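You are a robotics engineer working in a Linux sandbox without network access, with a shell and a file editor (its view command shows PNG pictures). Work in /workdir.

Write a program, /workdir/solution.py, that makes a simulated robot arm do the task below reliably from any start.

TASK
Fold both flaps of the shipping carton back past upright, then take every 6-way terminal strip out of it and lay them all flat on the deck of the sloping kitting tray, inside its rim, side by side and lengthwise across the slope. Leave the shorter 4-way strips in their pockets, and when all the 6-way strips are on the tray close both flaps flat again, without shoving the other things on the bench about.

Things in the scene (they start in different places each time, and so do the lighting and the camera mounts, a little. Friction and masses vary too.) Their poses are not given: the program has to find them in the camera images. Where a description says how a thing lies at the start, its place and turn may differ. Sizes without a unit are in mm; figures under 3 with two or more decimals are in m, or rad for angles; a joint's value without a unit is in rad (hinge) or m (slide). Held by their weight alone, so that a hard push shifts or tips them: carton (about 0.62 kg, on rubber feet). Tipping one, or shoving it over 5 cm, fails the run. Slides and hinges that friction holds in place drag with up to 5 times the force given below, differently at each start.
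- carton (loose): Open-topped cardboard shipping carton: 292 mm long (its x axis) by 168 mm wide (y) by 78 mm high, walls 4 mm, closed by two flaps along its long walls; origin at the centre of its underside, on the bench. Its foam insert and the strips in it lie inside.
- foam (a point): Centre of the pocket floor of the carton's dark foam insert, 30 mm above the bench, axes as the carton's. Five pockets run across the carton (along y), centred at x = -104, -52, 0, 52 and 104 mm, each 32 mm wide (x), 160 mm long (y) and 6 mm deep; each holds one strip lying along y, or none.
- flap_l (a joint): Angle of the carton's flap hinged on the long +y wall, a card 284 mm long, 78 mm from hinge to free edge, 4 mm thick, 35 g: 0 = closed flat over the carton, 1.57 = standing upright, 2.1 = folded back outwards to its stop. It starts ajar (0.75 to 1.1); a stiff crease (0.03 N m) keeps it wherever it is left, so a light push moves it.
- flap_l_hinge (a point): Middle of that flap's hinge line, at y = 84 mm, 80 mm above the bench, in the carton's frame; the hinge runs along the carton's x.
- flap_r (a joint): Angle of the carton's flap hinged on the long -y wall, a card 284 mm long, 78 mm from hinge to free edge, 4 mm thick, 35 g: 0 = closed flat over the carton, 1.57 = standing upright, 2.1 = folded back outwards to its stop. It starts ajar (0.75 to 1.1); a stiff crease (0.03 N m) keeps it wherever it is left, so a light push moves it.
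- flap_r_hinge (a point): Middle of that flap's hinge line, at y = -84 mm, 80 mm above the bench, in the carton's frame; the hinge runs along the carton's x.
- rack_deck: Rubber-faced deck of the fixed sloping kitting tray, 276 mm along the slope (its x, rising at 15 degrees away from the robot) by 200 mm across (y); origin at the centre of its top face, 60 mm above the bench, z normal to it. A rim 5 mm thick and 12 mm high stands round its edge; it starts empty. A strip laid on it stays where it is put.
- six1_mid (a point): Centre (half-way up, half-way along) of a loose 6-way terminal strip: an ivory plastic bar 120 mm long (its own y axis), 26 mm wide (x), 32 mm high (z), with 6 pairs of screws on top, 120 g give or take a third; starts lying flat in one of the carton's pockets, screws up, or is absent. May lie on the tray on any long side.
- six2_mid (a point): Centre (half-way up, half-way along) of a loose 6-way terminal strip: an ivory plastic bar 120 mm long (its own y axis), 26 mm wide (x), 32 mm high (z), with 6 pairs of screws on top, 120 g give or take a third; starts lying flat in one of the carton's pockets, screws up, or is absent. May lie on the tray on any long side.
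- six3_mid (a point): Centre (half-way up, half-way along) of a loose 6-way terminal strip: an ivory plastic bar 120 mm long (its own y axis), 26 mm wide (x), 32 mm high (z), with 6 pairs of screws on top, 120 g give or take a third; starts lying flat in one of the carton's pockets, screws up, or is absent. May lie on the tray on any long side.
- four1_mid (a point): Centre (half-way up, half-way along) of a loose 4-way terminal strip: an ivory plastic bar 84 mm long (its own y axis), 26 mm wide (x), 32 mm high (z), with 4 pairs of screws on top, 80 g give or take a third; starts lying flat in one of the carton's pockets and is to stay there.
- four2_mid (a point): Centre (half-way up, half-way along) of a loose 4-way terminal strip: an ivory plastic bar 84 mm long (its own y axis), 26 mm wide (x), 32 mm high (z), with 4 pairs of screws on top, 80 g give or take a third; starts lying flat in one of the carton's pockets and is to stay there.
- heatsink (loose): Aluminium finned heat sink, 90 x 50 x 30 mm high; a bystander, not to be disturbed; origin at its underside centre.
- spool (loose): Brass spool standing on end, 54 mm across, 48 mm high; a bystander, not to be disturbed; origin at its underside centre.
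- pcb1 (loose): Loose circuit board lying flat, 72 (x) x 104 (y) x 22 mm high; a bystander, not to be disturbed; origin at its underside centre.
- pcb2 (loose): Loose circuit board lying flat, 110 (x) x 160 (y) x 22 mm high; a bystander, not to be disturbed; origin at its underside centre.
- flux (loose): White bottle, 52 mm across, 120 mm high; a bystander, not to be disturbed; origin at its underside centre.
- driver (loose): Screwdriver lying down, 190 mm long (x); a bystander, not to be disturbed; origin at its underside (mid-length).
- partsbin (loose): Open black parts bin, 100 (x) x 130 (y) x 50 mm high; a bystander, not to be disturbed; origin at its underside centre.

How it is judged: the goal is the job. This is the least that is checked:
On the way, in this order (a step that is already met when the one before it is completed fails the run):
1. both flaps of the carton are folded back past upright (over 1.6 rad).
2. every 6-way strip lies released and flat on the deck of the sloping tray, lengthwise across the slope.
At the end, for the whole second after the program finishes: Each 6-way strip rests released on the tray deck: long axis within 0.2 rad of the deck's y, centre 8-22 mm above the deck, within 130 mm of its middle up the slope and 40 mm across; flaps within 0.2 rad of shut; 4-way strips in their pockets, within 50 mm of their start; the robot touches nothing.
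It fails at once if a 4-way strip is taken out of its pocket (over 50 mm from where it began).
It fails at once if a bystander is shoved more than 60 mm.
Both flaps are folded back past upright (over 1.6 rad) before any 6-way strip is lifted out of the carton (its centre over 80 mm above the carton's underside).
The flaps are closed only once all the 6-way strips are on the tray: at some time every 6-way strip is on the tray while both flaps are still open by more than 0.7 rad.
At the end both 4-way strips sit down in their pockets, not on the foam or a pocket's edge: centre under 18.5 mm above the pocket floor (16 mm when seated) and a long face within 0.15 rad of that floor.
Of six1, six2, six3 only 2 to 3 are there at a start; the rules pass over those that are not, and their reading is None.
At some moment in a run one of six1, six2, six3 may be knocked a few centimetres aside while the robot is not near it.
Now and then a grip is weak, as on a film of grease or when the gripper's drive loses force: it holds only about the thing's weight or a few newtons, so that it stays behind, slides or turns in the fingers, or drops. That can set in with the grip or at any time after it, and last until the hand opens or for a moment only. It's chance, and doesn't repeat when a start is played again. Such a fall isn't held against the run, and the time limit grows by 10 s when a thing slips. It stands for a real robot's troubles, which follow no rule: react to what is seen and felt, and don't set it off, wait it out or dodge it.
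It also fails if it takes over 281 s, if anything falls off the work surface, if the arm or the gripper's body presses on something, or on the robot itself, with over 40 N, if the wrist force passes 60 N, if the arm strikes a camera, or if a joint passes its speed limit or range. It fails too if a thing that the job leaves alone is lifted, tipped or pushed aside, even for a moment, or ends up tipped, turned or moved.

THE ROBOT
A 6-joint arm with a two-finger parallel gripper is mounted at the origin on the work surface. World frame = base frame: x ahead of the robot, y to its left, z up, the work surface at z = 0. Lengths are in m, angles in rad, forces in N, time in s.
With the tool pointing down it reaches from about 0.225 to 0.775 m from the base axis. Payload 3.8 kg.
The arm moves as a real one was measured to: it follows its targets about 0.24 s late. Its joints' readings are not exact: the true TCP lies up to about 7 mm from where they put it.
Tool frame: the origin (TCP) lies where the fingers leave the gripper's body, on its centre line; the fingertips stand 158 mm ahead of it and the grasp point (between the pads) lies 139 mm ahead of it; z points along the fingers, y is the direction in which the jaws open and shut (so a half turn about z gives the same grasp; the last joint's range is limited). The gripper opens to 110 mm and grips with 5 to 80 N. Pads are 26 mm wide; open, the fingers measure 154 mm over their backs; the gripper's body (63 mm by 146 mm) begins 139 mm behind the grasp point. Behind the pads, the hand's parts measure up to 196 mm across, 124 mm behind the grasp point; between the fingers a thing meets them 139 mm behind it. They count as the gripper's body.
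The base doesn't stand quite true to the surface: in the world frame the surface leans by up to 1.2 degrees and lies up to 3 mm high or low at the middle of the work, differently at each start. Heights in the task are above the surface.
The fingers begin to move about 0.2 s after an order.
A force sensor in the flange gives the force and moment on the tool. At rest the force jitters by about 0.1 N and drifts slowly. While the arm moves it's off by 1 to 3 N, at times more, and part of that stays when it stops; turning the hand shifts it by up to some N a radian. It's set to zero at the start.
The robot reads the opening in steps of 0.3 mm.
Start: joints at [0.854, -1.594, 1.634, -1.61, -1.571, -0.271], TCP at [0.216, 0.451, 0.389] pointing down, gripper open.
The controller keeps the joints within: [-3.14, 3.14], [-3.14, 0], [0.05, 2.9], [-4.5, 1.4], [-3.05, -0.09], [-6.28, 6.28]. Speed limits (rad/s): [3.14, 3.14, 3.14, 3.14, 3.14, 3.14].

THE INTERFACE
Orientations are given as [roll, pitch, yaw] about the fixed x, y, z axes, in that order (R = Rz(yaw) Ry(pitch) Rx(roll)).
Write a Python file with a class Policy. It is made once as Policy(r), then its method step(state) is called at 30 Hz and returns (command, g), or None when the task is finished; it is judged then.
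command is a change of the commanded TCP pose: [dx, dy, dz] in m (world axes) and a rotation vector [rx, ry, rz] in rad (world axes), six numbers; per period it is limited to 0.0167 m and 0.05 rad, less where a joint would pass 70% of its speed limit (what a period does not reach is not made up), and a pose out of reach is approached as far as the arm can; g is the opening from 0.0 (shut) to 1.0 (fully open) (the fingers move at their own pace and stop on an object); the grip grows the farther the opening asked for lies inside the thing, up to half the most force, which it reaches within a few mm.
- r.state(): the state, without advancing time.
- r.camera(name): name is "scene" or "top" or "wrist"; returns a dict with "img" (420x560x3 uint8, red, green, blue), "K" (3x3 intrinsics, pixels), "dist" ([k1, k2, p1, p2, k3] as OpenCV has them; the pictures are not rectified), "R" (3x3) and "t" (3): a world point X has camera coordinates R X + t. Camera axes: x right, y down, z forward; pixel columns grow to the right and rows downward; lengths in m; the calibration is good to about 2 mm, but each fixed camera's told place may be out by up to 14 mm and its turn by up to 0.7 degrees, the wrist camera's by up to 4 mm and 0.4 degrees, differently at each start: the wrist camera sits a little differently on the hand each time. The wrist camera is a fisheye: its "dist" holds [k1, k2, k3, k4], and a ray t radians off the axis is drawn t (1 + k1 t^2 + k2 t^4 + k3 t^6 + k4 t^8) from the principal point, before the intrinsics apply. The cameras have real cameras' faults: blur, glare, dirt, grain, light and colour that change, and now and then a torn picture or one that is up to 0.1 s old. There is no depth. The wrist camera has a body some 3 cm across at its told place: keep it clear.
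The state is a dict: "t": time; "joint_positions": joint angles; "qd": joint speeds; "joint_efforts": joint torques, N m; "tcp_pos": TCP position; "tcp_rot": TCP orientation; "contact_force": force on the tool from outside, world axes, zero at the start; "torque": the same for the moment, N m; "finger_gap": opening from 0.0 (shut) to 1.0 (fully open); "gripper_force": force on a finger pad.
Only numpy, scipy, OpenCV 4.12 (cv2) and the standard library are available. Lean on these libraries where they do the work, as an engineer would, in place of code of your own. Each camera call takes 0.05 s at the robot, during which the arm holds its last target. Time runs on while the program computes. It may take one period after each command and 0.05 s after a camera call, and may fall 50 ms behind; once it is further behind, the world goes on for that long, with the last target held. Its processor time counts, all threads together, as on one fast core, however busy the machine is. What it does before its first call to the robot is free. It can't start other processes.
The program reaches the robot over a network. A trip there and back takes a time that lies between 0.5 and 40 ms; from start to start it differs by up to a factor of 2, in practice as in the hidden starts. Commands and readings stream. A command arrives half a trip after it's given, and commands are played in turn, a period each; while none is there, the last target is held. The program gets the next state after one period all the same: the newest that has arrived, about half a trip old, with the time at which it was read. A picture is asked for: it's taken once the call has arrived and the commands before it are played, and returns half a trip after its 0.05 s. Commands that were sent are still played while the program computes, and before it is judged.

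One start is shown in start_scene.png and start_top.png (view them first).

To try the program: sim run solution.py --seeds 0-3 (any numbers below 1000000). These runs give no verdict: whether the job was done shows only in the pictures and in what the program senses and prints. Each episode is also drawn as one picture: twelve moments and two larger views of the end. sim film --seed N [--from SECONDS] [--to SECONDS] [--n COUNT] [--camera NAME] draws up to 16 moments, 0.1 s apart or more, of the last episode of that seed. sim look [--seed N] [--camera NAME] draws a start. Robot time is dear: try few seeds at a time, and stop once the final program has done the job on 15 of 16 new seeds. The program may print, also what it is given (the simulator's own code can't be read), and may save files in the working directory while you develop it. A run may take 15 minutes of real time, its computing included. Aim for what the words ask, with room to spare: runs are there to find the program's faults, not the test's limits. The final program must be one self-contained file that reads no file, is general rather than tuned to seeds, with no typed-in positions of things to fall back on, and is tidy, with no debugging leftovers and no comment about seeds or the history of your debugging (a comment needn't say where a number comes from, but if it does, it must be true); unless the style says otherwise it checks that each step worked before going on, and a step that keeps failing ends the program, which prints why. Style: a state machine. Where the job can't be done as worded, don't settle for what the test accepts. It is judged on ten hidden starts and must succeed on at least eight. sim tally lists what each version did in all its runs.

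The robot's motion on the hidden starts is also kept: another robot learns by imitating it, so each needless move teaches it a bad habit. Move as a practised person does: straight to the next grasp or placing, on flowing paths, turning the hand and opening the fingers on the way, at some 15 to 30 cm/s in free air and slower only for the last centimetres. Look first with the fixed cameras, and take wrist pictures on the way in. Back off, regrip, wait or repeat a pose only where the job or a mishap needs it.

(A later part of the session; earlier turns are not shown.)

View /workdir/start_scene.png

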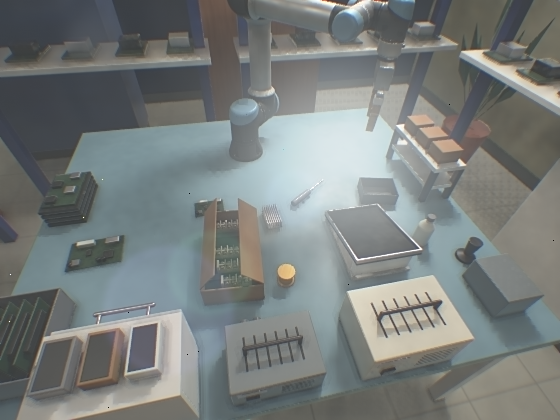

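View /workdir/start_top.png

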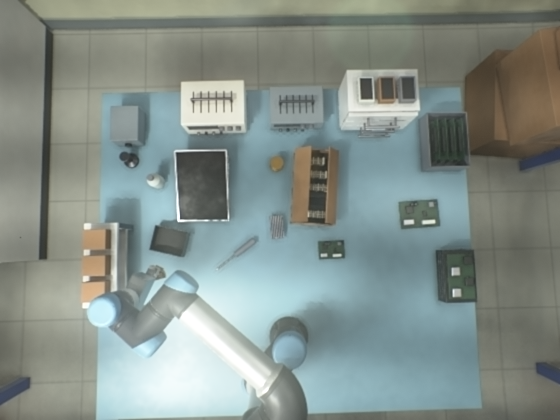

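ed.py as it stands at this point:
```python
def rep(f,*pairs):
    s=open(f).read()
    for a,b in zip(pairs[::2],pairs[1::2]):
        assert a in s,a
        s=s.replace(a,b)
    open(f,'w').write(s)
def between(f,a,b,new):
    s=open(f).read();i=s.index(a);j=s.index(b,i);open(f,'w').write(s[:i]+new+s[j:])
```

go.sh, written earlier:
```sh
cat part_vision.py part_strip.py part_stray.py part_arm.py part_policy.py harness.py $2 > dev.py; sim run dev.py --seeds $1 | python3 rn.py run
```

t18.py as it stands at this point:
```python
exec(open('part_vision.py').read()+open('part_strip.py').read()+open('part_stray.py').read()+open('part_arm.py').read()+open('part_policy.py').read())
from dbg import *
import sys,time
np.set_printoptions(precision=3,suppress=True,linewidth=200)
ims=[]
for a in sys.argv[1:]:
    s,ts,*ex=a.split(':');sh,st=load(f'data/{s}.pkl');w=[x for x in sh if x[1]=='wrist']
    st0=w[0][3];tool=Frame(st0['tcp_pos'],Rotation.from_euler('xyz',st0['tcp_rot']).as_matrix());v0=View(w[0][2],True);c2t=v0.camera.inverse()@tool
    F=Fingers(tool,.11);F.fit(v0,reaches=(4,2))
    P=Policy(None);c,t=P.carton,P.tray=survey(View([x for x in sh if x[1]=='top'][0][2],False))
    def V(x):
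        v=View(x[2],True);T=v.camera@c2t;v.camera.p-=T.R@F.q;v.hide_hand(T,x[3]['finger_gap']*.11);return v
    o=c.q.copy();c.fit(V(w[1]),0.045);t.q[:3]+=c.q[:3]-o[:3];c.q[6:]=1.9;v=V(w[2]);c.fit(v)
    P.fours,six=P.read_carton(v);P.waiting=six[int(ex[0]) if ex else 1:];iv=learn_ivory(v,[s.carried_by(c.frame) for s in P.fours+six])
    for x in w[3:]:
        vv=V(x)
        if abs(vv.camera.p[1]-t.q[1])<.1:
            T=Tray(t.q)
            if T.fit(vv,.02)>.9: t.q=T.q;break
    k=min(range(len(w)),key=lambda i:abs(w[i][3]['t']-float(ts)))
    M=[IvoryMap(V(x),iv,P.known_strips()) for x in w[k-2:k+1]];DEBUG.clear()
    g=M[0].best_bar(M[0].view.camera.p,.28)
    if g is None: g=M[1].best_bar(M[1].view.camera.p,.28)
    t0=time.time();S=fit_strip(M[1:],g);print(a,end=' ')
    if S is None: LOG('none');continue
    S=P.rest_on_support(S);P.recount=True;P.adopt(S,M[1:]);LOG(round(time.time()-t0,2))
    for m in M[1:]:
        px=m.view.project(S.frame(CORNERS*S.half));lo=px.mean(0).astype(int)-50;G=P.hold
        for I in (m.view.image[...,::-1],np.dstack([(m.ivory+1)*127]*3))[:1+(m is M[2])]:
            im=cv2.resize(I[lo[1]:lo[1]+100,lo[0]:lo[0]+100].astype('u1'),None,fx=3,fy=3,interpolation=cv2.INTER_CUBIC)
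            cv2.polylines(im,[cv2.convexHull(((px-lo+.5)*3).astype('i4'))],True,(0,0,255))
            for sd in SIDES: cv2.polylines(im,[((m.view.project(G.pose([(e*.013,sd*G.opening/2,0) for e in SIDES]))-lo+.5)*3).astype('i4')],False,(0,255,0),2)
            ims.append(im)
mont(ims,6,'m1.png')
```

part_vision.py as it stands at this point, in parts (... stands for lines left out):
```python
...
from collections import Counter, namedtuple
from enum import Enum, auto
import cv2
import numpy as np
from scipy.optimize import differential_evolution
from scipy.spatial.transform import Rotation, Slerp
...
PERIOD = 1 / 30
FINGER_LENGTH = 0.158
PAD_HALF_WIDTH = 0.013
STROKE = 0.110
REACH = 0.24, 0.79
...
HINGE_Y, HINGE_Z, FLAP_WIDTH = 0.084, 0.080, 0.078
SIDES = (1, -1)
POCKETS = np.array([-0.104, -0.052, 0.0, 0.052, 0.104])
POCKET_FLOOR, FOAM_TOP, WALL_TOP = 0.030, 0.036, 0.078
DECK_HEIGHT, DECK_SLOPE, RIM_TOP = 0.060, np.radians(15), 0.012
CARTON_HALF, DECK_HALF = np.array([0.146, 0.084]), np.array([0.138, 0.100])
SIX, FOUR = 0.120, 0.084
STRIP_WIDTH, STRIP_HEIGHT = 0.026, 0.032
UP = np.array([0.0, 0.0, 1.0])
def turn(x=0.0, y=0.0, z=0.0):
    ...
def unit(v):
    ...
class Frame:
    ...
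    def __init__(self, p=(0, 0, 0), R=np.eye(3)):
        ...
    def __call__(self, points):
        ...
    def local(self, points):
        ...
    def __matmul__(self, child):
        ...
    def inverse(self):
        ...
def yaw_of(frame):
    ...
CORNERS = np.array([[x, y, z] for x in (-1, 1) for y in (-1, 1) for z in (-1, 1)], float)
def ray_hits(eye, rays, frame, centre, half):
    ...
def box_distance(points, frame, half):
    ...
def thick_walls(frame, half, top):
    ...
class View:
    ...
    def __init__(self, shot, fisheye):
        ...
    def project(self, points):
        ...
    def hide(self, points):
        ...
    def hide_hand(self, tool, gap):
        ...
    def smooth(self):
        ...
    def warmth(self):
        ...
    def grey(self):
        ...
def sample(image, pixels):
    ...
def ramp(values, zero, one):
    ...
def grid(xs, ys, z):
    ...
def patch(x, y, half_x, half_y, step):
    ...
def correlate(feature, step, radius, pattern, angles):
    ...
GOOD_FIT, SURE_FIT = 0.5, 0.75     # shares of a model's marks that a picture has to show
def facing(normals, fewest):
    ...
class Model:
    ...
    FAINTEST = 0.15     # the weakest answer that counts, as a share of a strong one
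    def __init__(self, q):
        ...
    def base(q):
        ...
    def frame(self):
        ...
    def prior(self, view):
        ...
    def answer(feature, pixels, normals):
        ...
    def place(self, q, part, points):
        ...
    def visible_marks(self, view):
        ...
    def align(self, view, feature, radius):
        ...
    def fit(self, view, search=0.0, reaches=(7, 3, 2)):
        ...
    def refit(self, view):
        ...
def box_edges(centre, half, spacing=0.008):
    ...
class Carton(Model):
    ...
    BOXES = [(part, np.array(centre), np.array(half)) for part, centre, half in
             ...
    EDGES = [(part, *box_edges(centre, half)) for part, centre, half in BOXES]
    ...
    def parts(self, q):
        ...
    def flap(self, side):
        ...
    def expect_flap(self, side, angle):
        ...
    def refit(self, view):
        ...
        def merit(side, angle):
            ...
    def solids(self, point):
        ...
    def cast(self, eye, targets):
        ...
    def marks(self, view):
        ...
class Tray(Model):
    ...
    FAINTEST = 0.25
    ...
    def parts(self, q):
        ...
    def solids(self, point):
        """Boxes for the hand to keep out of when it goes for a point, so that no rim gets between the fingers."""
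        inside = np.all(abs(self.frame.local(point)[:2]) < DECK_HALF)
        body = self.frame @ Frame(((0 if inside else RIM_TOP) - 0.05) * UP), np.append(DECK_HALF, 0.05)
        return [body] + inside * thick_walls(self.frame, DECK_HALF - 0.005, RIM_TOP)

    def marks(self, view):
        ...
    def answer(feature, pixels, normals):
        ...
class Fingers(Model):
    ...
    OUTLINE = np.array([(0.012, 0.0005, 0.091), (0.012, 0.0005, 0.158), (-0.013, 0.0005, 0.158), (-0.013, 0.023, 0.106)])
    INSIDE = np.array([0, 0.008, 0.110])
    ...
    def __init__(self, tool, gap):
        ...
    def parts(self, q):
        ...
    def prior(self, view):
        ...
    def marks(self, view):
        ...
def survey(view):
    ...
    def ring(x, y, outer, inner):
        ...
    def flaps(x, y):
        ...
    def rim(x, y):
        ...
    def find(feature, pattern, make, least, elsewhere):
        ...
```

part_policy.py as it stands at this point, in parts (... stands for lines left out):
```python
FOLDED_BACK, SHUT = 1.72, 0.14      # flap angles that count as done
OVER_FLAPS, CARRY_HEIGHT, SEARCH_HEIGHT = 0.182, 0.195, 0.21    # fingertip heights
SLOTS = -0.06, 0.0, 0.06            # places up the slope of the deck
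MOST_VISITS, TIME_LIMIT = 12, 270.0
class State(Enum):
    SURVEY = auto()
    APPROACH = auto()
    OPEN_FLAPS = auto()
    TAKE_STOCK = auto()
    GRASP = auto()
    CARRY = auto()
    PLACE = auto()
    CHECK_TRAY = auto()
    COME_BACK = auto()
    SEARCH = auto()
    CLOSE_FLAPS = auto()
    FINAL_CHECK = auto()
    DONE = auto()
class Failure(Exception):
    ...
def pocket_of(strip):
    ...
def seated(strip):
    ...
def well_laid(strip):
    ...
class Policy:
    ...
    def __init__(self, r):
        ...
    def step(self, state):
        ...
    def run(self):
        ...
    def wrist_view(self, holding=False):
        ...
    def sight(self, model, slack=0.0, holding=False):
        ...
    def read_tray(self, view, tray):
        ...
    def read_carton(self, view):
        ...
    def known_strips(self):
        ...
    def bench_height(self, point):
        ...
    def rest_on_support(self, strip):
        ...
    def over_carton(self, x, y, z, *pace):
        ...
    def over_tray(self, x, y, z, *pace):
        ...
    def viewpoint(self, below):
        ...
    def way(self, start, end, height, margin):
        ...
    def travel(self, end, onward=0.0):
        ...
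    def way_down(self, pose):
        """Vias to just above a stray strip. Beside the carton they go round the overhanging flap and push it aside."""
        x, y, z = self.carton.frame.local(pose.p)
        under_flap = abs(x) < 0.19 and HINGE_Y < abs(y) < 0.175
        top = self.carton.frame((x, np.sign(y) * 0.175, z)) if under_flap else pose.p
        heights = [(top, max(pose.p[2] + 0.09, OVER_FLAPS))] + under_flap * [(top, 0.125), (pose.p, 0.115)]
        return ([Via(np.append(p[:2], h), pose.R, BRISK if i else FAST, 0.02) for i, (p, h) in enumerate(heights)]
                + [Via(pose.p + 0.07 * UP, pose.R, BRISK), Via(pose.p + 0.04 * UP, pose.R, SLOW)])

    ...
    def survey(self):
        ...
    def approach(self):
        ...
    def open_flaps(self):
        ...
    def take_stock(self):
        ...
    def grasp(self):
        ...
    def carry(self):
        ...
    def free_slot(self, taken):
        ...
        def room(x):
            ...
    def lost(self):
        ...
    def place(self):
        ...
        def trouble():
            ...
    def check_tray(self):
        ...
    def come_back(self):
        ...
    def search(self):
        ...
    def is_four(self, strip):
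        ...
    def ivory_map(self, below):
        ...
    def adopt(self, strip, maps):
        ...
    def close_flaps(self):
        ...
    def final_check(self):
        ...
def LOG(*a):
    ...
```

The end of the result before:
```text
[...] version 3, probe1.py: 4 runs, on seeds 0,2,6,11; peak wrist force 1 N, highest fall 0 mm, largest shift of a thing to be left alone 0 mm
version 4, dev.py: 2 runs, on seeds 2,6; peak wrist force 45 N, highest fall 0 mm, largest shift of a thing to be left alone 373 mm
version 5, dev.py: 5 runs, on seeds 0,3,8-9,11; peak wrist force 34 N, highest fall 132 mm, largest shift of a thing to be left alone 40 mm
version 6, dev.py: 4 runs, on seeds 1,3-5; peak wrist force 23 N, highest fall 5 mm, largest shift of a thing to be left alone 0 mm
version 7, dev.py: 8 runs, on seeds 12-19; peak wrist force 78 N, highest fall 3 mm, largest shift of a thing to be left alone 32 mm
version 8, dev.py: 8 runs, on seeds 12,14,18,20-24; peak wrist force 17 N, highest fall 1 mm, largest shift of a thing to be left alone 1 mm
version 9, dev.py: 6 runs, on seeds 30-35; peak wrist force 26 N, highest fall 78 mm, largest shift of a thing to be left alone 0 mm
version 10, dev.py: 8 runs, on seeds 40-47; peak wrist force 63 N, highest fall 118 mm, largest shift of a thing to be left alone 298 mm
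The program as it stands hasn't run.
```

```bash
cd /workdir && python3 - <<'E'
from ed import *
rep('part_vision.py',"return [body] + inside * thick_walls(self.frame, DECK_HALF - 0.005, RIM_TOP)","return [body] + (thick_walls(self.frame, DECK_HALF - 0.005, RIM_TOP) if inside else [])")
between('part_policy.py',"        under_flap = abs(x)","        return ([Via(np.append(p[:2], h)","""        high = max(pose.p[2] + 0.09, OVER_FLAPS)
        heights = [(pose.p, high)]
        if abs(x) < 0.19 and HINGE_Y < abs(y) < 0.175:
            beyond = self.carton.frame((x, np.sign(y) * 0.175, z))
            heights = [(beyond, high), (beyond, 0.125), (pose.p, 0.115)]
""")
E
python3 t18.py inj_s40:23:2 inj_s41:11 inj_s43:24.6:2 inj_s43:30:2 inj_s44:11 inj_s44:28.6:2 inj_s45:11.6 inj_s46:11 inj_s47:12.5 run_s33:11.5 drop_s0:11.8 drop_s11:12.2 | sed 's/array//g;s/np.float..//g'
```

```text
inj_s40:23:2      0.7249954 ('fit', ([ 0.555,  0.185,  0.061, -0.036, -0.139]), (0.69), ([0.86, 0.97], dtype=float32))
  adopt [-0.066  0.006  0.015] [-0.077  0.32   0.058]
     ('grasp', ([-0.   , -0.   ,  0.007,  0.   ,  0.048]), (-0.8))
0.17
inj_s41:11      0.81099665 ('fit', ([ 0.433,  0.235,  0.058,  0.079, -0.086]), (0.82), ([0.981, 0.992], dtype=float32))
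  adopt [-0.037  0.417 -0.005] [-0.121  0.004  0.049]
     ('grasp', ([-0.001,  0.   ,  0.005,  0.39 ,  0.039]), (9.3))
0.21
inj_s43:24.6:2      0.6889642 ('fit', ([ 0.523, -0.103,  0.079,  0.433, -0.057]), (0.59), ([0.92 , 0.909], dtype=float32))
  adopt [-0.072  0.037  0.015] [-0.041 -0.275  0.058]
     ('grasp', ([ 0.043, -0.   ,  0.004, -0.206,  0.052]), (0.6))
0.2
inj_s43:30:2      0.7085412 ('fit', ([ 0.523, -0.104,  0.079,  0.43 , -0.008]), (0.59), ([0.989, 0.867], dtype=float32))
  adopt [-0.072  0.036  0.015] [-0.041 -0.276  0.058]
     ('grasp', ([ 0.045, -0.   ,  0.004, -0.216,  0.049]), (0.7))
0.19
inj_s44:11      0.9264514 ('fit', ([ 0.418, -0.146,  0.031,  1.869, -0.014]), (0.81), ([0.977, 0.982], dtype=float32))
  adopt [-0.083  0.148 -0.026] [-0.125 -0.267  0.017]
     ('grasp', ([-0.003,  0.   ,  0.007,  0.081,  0.047]), (-10.4))
0.13
inj_s44:28.6:2      0.9039731 ('fit', ([ 0.535, -0.143,  0.034, -0.326, -0.059]), (0.79), ([0.973, 0.992], dtype=float32))
  adopt [ 0.029  0.156 -0.056] [-0.009 -0.277  0.015]
     ('grasp', ([-0.001, -0.   ,  0.007,  0.002,  0.048]), (-10.8))
0.12
inj_s45:11.6      0.83746856 ('fit', ([ 0.327, -0.101,  0.021,  0.439, -0.047]), (0.73), ([0.962, 0.935], dtype=float32))
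  adopt [-0.177  0.027  0.001] [-0.185 -0.272  0.014]
     ('grasp', ([ 0.013, -0.   ,  0.007, -0.106,  0.047]), (-10.1))
0.13
inj_s46:11      0.7529503 ('fit', ([0.434, 0.156, 0.063, 1.708, 0.058]), (0.76), ([0.995, 0.952], dtype=float32))
  adopt [-0.134  0.354  0.022] [-0.043 -0.051  0.049]
     ('grasp', ([-0.024,  0.   ,  0.004,  0.243,  0.044]), (3.4))
0.22
inj_s47:12.5      0.85922766 ('fit', ([ 0.402, -0.156,  0.014,  0.161, -0.085]), (0.76), ([0.963, 0.968], dtype=float32))
  adopt [-0.053  0.184 -0.033] [-0.134 -0.41   0.016]
     ('grasp', ([ 0.017, -0.   ,  0.007, -0.   ,  0.046]), (-10.4))
0.14
run_s33:11.5      0.59296477 ('fit', ([ 0.376, -0.234,  0.061, -0.069, -0.087]), (0.52), ([0.783, 0.421], dtype=float32))
  adopt [-0.129 -0.472  0.025] [-0.106 -0.005  0.049]
     ('grasp', ([-0.001,  0.   ,  0.007,  0.124,  0.046]), (-0.0))
0.28
drop_s0:11.8      0.94654363 ('fit', ([ 0.516,  0.192,  0.049, -0.086, -0.131]), (0.78), ([0.999, 0.995], dtype=float32))
  adopt [-0.086  0.278  0.009] [-0.055  0.015  0.049]
     ('grasp', ([-0.01 ,  0.   ,  0.007,  0.039,  0.045]), (-0.2))
0.22
drop_s11:12.2      0.7011599 ('fit', ([ 0.422, -0.137,  0.016,  0.242, -0.004]), (0.77), ([0.956, 0.96 ], dtype=float32))
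  adopt [-0.072  0.155 -0.028] [-0.017 -0.438  0.014]
     ('grasp', ([ 0.001, -0.   ,  0.007,  0.001,  0.048]), (-10.8))
0.11
```

View /workdir/m1.png

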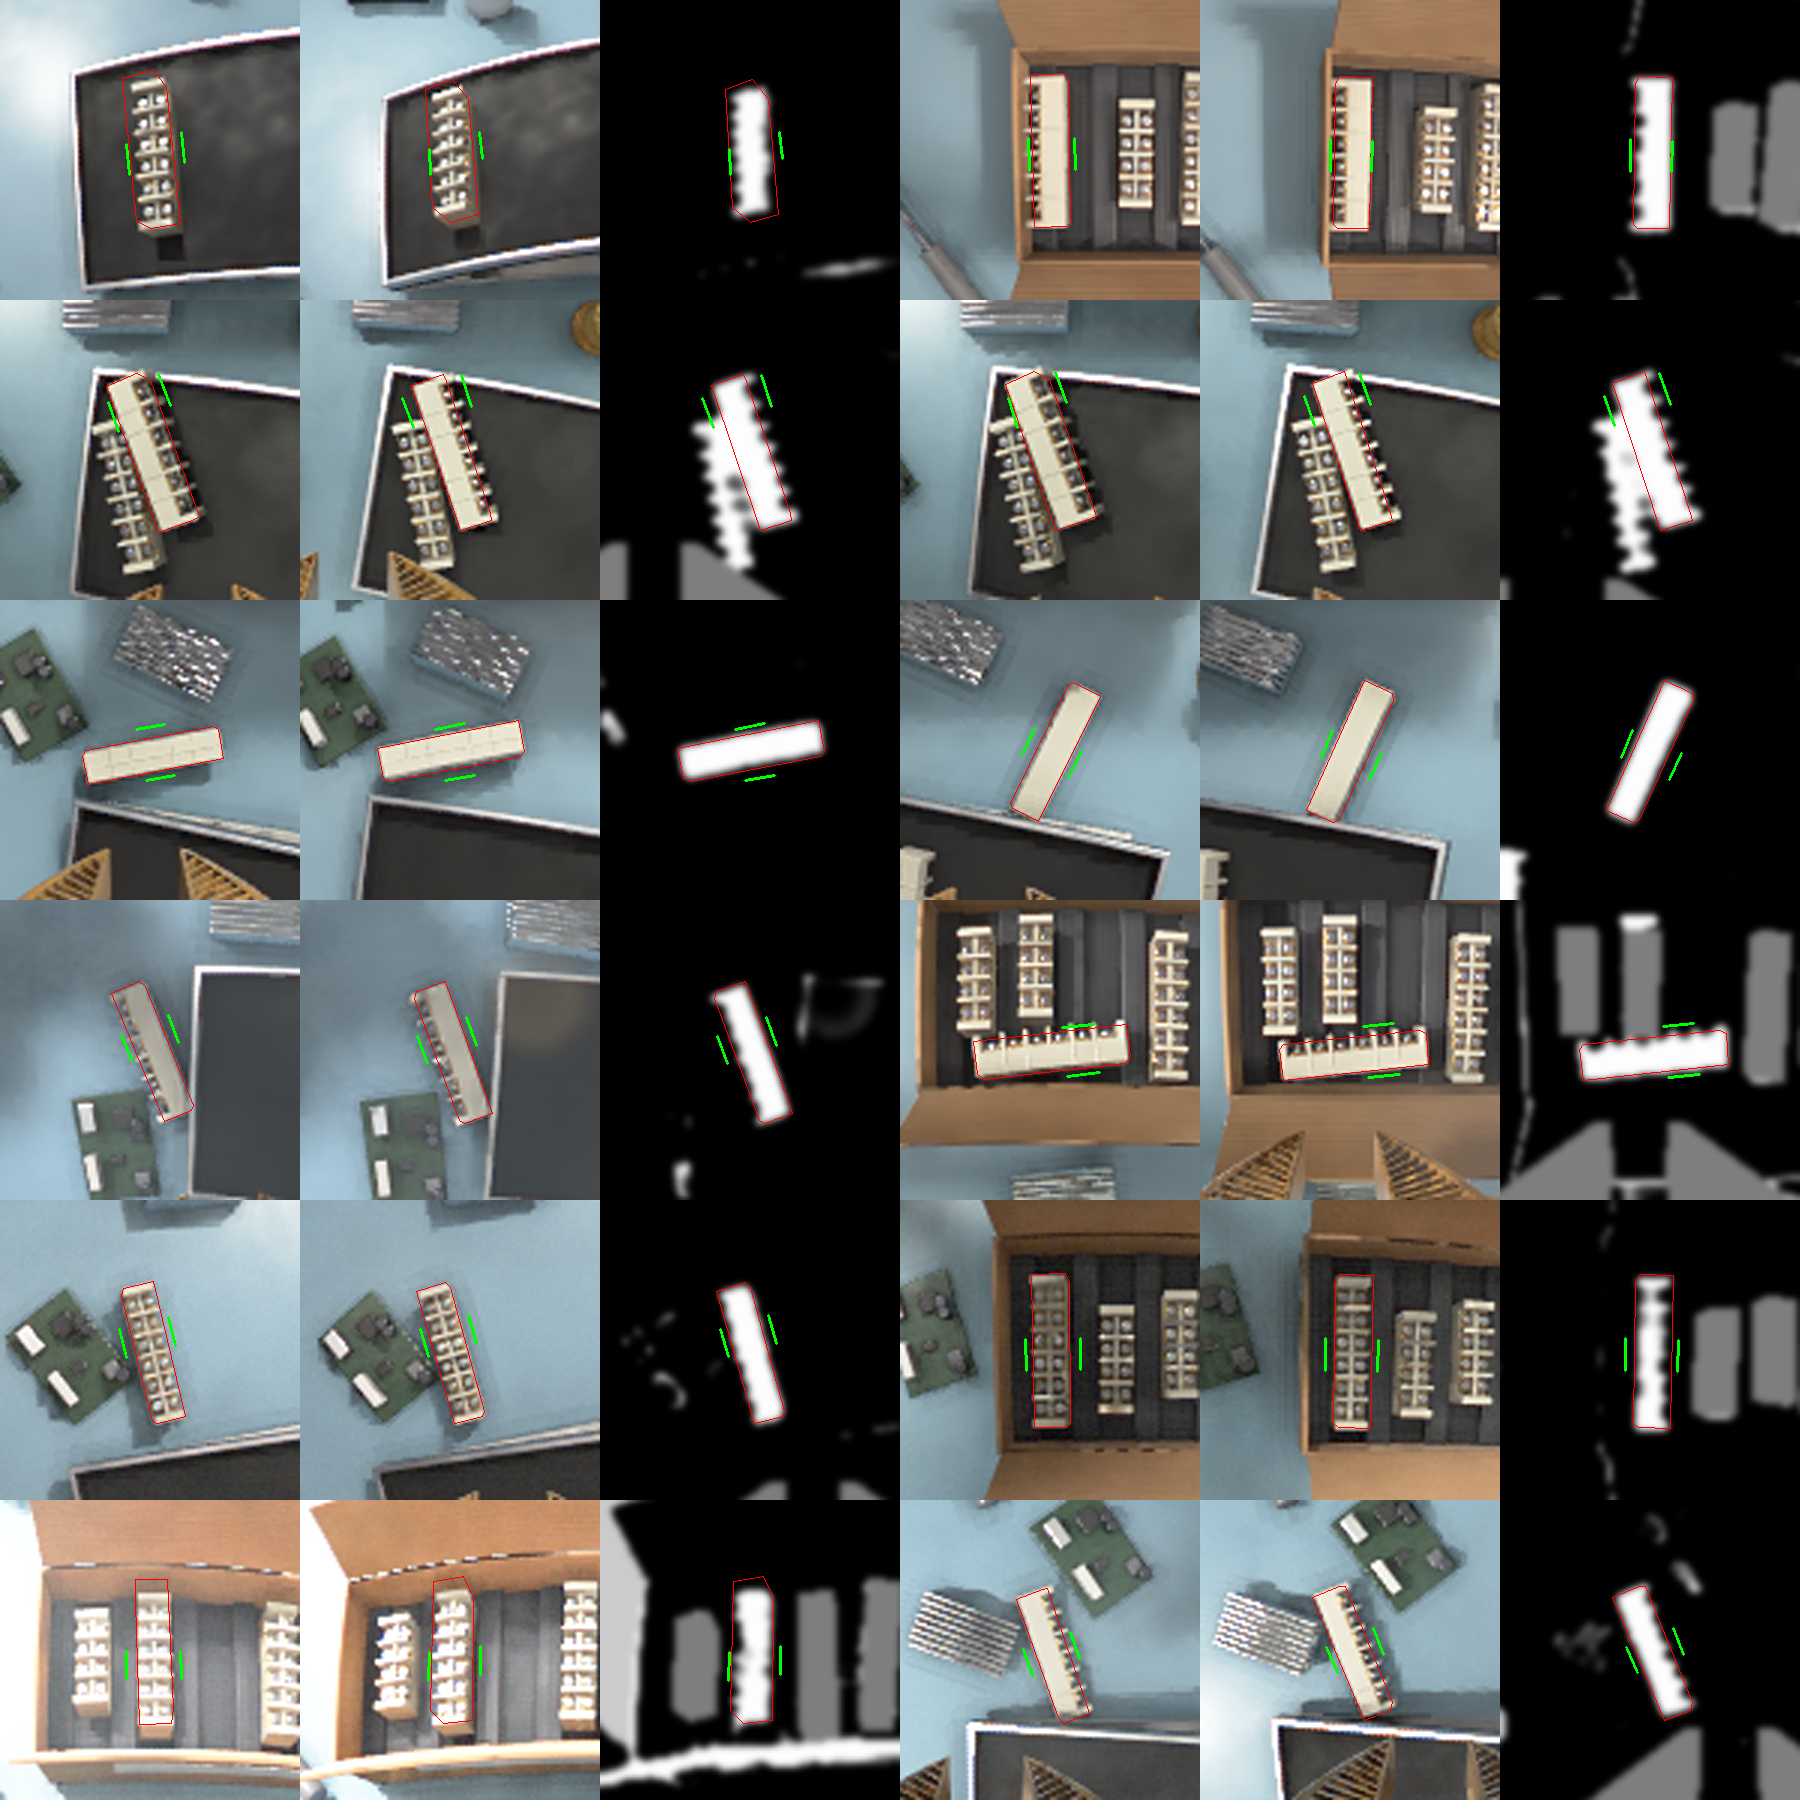

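```bash
cd /workdir && bash go.sh 41,42,44,50,51 inject.py
```

```text

seed 41: ran (52.23 s, 0.29 s of it whil{'wrist_N': 10.62, 'joint_speed': 0.43}
    SU0.0 AP0.0 OPfla2.0 TAsto5.1 GR5.2 CA7.0 [INJECT 1.02 of 3.2] [A strip has slipped out of the fingers.] SE8.6 [0.9051786 ('fit', ([ 0.422, -0.026,  0.025, -0.265, -0.054]), (0.8), ([0.974, 0.983], dtype=float32))] [stray [ 0.419 -0.03  -0.272]] [adopt [-0.063  0.157 -0.03 ] [-0.152 -0.254  0.013]] [('grasp', ([-0.   ,  0.   ,  0.007,  0.002,  0.048]), (-10.8))] GR11.4 CA15.9 <T 1.00 6> PL17.3 CHtra19.8 CObac19.8 GR21.6 CA23.1 [INJECT 1.12 of 3.2] [A strip has slipped out of the fingers.] SE24.7 [0.93647593 ('fit', ([ 0.525,  0.014,  0.052, -0.317, -0.044]), (0.84), ([0.983, 0.98 ], dtype=float32))] [stray [ 0.524  0.01  -0.272]] [adopt [ 0.045  0.193 -0.036] [-0.045 -0.222  0.04 ]] [('grasp', ([ 0.018, -0.   ,  0.007,  0.   ,  0.048]), (-10.4))] GR27.5 CA31.9 PL33.3 CHtra35.8 CObac36.8 <C 0.96 4> GR39.0 CA40.6 PL43.0 CHtra44.9 CObac44.9 CLfla46.1 FIche50.8 [Done: 3 six-way strips lie on the tray and the carton is closed.]
seed 42: ran (54.09 s, 0.37 s of it whil{'wrist_N': 19.54, 'joint_speed': 0.31}
    SU0.0 AP0.0 OPfla2.4 TAsto5.4 GR5.6 CA7.4 [INJECT 1.02 of 2.86] [A strip has slipped out of the fingers.] SE8.9 [0.8968082 ('fit', ([ 0.384,  0.023,  0.023,  0.234, -0.033]), (0.77), ([0.968, 0.951], dtype=float32))] [stray [0.387 0.013 0.2  ]] [adopt [-0.14   0.244 -0.009] [-0.192 -0.081  0.017]] [('grasp', ([-0.003, -0.   ,  0.007, -0.109,  0.047]), (-10.2))] GR12.2 CA16.7 PL18.7 CHtra21.2 CObac21.2 GR22.5 CA24.1 [INJECT 1.28 of 2.86] [A strip has slipped out of the fingers.] SE25.9 [0.896514 ('fit', ([ 0.42 , -0.087,  0.027,  1.574, -0.042]), (0.77), ([0.988, 0.972], dtype=float32))] [stray [ 0.422 -0.09   1.613]] [adopt [-0.114  0.132 -0.015] [-0.161 -0.193  0.015]] [('grasp', ([0.016, 0.   , 0.006, 0.217, 0.044]), (-8.2))] GR28.9 CA34.4 PL36.6 CHtra39.0 CObac39.0 GR40.4 CA41.9 PL43.9 CHtra45.7 CObac46.7 CLfla48.0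 FIche52.6 [Done: 4 six-way strips lie on the tray and the carton is closed.]
seed 44: ran (54.53 s, 0.69 s of it whil{'wrist_N': 21.68, 'joint_speed': 0.41}
    SU0.0 AP0.0 OPfla2.2 TAsto5.1 GR5.2 CA7.0 [INJECT 0.83 of 3.22] [A strip has slipped out of the fingers.] SE8.3 [0.7572815 ('fit', ([ 0.471,  0.16 ,  0.076, -0.888,  0.431]), (0.57), ([0.967, 0.524], dtype=float32))] [stray [ 0.489  0.201 -0.743]] [adopt [-0.035  0.452  0.018] [-0.039  0.03   0.066]] [('grasp', ([-0.008, -0.   ,  0.007, -0.004,  0.048]), (-0.7))] GR11.8 CA16.6 <T 1.00 9> PL19.2 CHtra21.7 CObac21.7 GR23.4 CA25.0 [INJECT 1.97 of 3.23] PL27.3 [trouble 0.015006106159489718 [-2.759 -1.074  0.387] [0.007 0.05  0.097]] CHtra28.6 <T 0.50 1> SE29.5 [0.681318 ('fit', ([ 0.415, -0.257,  0.059, -0.003, -0.12 ]), (0.58), ([0.781, 0.996], dtype=float32))] [stray [ 0.415 -0.241  0.042]] [adopt [-0.072  0.036  0.015] [-0.143 -0.377  0.057]] [('grasp', ([ 0.033, -0.004,  0.007, -0.001,  0.054]), (1.1))] GR32.8 [short 0.013864092802960927] SE36.4 [0.6481888 ('fit', ([ 0.415, -0.257,  0.059, -0.001, -0.06 ]), (0.6), ([0.766, 0.998], dtype=float32))] [stray [ 0.417 -0.256  0.042]] [adopt [-0.072  0.036  0.015] [-0.143 -0.377  0.057]] [('grasp', ([ 0.045,  0.004,  0.007, -0.192,  0.054]), (2.7))] GR39.6 CA44.0 PL44.8 CHtra47.3 CObac47.3 <C 0.83 4> CLfla48.5 FIche53.1 [Done: 2 six-way strips lie on the tray and the carton is closed.]
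seed 50: ran (48.23 s, 0.39 s of it whil{'wrist_N': 18.85, 'joint_speed': 0.35}
    SU0.0 AP0.0 OPfla2.4 TAsto5.4 GR5.5 CA7.2 [INJECT 1.98 of 3.25] [A strip has slipped out of the fingers.] SE9.7 [0.9083979 ('fit', ([ 0.309, -0.156,  0.048,  0.737, -0.046]), (0.8), ([0.981, 0.986], dtype=float32))] [stray [ 0.31  -0.151  0.828]] [adopt [-0.142  0.159  0.016] [-0.313 -0.246  0.038]] [('grasp', ([-0.016, -0.   ,  0.007, -0.001,  0.052]), (-10.4))] GR12.9 CA17.3 <T 1.00 16> PL18.7 [trouble 10.166587382555008 [-3.826  1.58  12.16 ] [-0.06  -0.016  0.014]] CHtra21.1 <T 1.00 11> <T 1.00 10> CObac21.5 GR23.9 CA25.4 [INJECT 0.97 of 3.27] [A strip has slipped out of the fingers.] SE26.8 [0.82499063 ('fit', ([ 0.682,  0.093,  0.064,  1.738, -0.11 ]), (0.7), ([0.964, 0.979], dtype=float32))] [stray [0.69  0.098 1.77 ]] [adopt [ 0.228  0.407 -0.06 ] [ 0.084 -0.039  0.056]] [('grasp', ([0.005, 0.   , 0.007, 0.118, 0.048]), (-4.4))] GR30.0 CA35.4 PL38.1 CHtra40.6 CObac40.6 CLfla42.0 FIche46.8 [Done: 2 six-way strips lie on the tray and the carton is closed.]
seed 51: ran (35.58 s, 0.17 s of it whil{'wrist_N': 19.31, 'joint_speed': 0.42}
    SU0.0 AP0.0 OPfla3.1 TAsto6.0 GR6.2 CA8.0 [INJECT 1.07 of 3.0] [A strip has slipped out of the fingers.] SE9.6 [0.9023171 ('fit', ([ 0.338,  0.053,  0.025, -0.778, -0.001]), (0.78), ([0.955, 0.967], dtype=float32))] [stray [ 0.342  0.055 -0.743]] [adopt [-0.231 -0.082  0.016] [-0.185  0.254  0.016]] [('grasp', ([-0.004,  0.   ,  0.007,  0.   ,  0.048]), (-10.8))] GR12.5 CA17.1 PL18.7 [trouble 9.500732123851776 [-12.009  -0.727  17.62 ] [-0.06  -0.004  0.013]] CHtra21.1 CObac21.1 GR22.6 CA24.1 [INJECT 1.84 of 3.0] PL26.2 [trouble 0.18421030137687922 [-1.532 -0.493 -1.519] [-0.009 -0.048  0.106]] CHtra27.5 CObac27.5 CLfla29.5 FIche34.1 [Done: 2 six-way strips lie on the tray and the carton is closed.]
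41 [[16.3, 'CARRY', 12]]
42 [[4.9, 'OPEN_FLAPS', 9], [7.5, 'CARRY', 8], [20.3, 'PLACE', 21], [38.2, 'PLACE', 15]]
44 [[7.0, 'CARRY', 9], [16.6, 'CARRY', 8], [20.9, 'PLACE', 25], [36.3, 'GRASP', 11], [46.5, 'PLACE', 16]]
50 [[3.4, 'OPEN_FLAPS', 9], [20.3, 'PLACE', 18], [31.3, 'GRASP', 12], [39.7, 'PLACE', 17]]
51 [[8.1, 'CARRY', 9], [20.3, 'PLACE', 21], [24.2, 'CARRY', 8]]
```

```bash
cd /workdir && for s in 41 42 44 50 51; do cp data/run_s$s.pkl data/inj2_s$s.pkl; done; ls -t pics | head; awk '/^seed 42/,/^seed 44/' last.txt | tail -22; awk '/^seed 50/,/^seed 51/' last.txt | sed -n 20,40p
```

```text
film_62_51.png
film_62_50.png
film_62_44.png
film_62_42.png
film_62_41.png
film_57_47.png
film_57_46.png
film_57_45.png
film_57_44.png
film_57_43.png
         ('still', np.float32(1.0000008), np.float32(1.000001), np.float32(-0.99999905), np.float32(-0.9820731))
    40.4 GRASP
      short 0.0
    41.9 CARRY
      sight Tray 1.00 [ 0.492  0.075 -0.305] [ 0.001 -0.     0.082] False
      slot 0.06
    43.9 PLACE
    45.7 CHECK_TRAY
      sight Tray 0.97 [ 0.342  0.762 -0.575] [0.004 0.001 0.087] False
         120 x59 y-2 a0.00 r0.00 q0.90 m0| 120 x-67 y-0 a-0.02 r0.00 q0.86 m0| 120 x-44 y0 a0.19 r0.00 q0.71 m0| 120 x4 y-27 a-0.27 r0.00 q0.71 m0|
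      sight Tray 0.88 [-1.473 -1.515  0.442] [ 0.    -0.     0.087] True
         120 x59 y1 a0.00 r0.00 q0.91 m0| 120 x-65 y-1 a0.01 r0.00 q0.91 m0| 120 x17 y-31 a0.06 r0.00 q0.91 m0| 120 x-41 y-1 a-0.01 r0.00 q0.64 m0|
    46.7 COME_BACK
      sight Carton 0.91 [0.426 0.569 0.204] [-0.    -0.008  0.046  1.925  1.998] False
         84 x54 y13 a-0.01 r0.00 q0.82 m1| 84 x106 y1 a-0.01 r0.00 q0.84 m17|
    48.0 CLOSE_FLAPS
    52.6 FINAL_CHECK
      sight Carton 0.91 [0.473 0.525 0.662] [-0.    -0.002  0.045  0.026  0.08 ] False
    Done: 4 six-way strips lie on the tray and the carton is closed.
seed 44: ran (54.53 s, 0.69 s of it while the program computed)
seed 42 drawn, picture: /workdir/pics/film_62_42.png
seed 44 drawn, picture: /workdir/pics/film_62_44.png
         ('grasp', array([-0.016, -0.   ,  0.007, -0.001,  0.052]), np.float64(-10.4))
    12.9 GRASP
      short 0.0
    17.3 CARRY
      sight Tray 1.00 [ -2.2   -15.315  -5.639] [ 0.001  0.    -0.023] False
      slot -0.06
    18.7 PLACE
      trouble 10.166587382555008 [-3.826  1.58  12.16 ] [-0.06  -0.016  0.014]
    21.1 CHECK_TRAY
      sight Tray 1.00 [-1.539 10.477 -0.535] [0.004 0.003 0.01 ] False
      sight Tray 1.00 [-2.016 10.143 -0.367] [0.001 0.003 0.009] True
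         120 x-59 y-10 a-0.06 r0.00 q0.90 m0|
    21.5 COME_BACK
      sight Carton 0.94 [-0.454  1.8    0.317] [0.001 0.006 0.106 1.895 1.976] False
         ('still', np.float32(0.9994854), np.float32(0.9970618), np.float32(-0.86791456), np.float32(-0.8430774))
    23.9 GRASP
      short 0.0
    25.4 CARRY
    INJECT 0.97 of 3.27
    A strip has slipped out of the fingers.
    26.8 SEARCH
```

View /workdir/pics/film_62_42.png

```bash
cd /workdir && python3 show.py 42:45.7,46.6,52.7 44:28.6,29.4,47.3 50:17.3,21.1 51:27.5; cat show.py
```

View /workdir/m1.png

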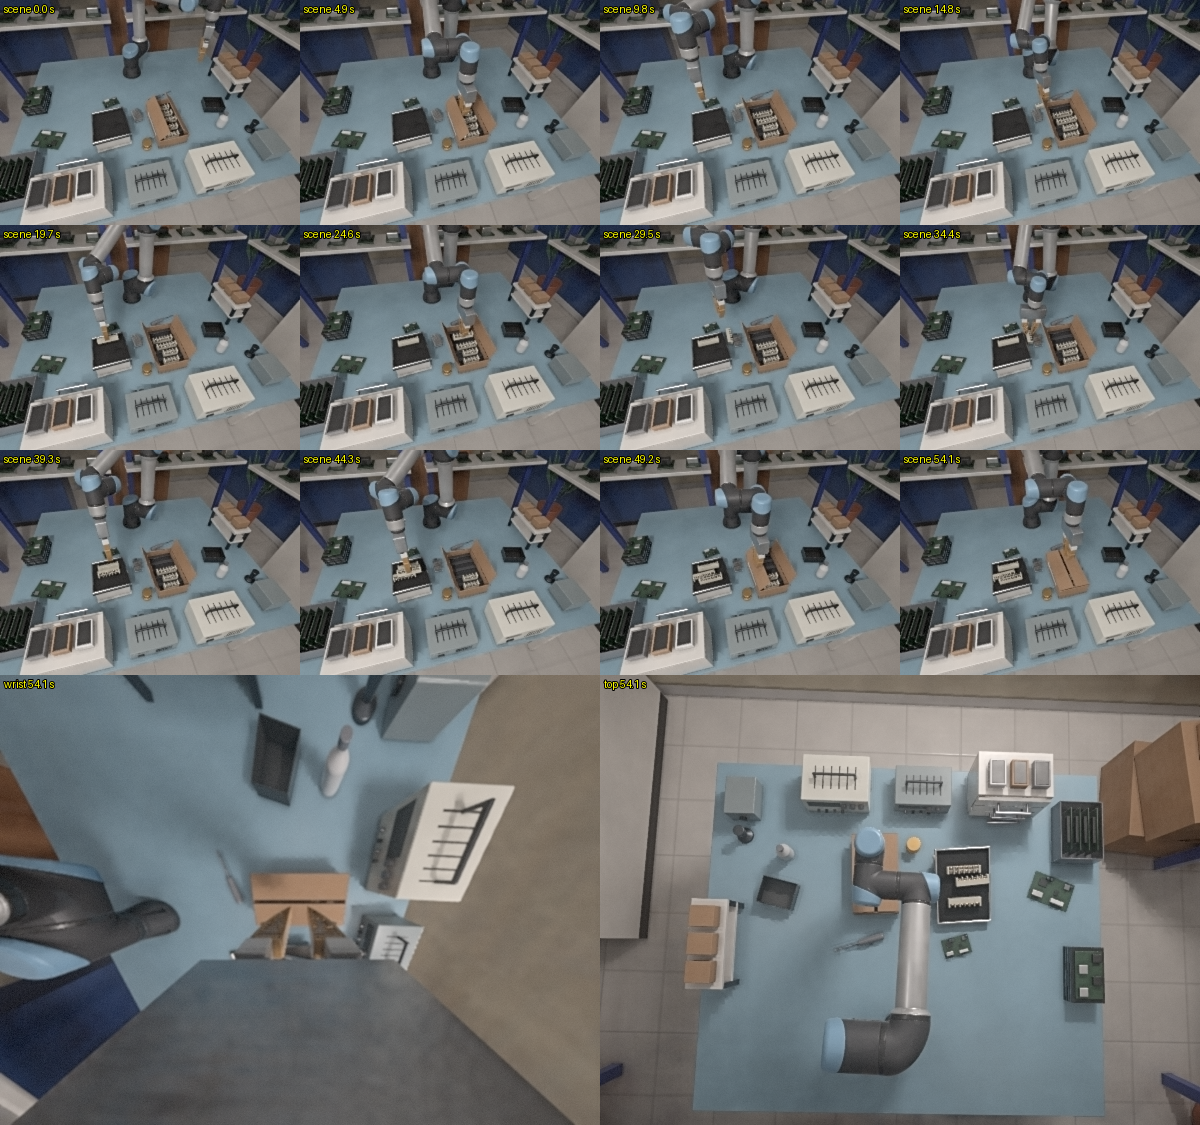

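```text
from dbg import *
import sys
ims=[]
for a in sys.argv[1:]:
    s,ts=a.split(':');sh,st=load(f'data/run_s{s}.pkl')
    for t in ts.split(','):
        x=min(sh,key=lambda x:abs(x[3]['t']-float(t)))
        im=cv2.resize(x[2]['img'][80:300,140:420,::-1],None,fx=2.2,fy=2.2,interpolation=cv2.INTER_CUBIC);cv2.putText(im,'%s %.1f'%(s,x[3]['t']),(5,20),0,.7,(0,0,255),2);ims.append(im)
mont(ims,3,'m1.png')
```

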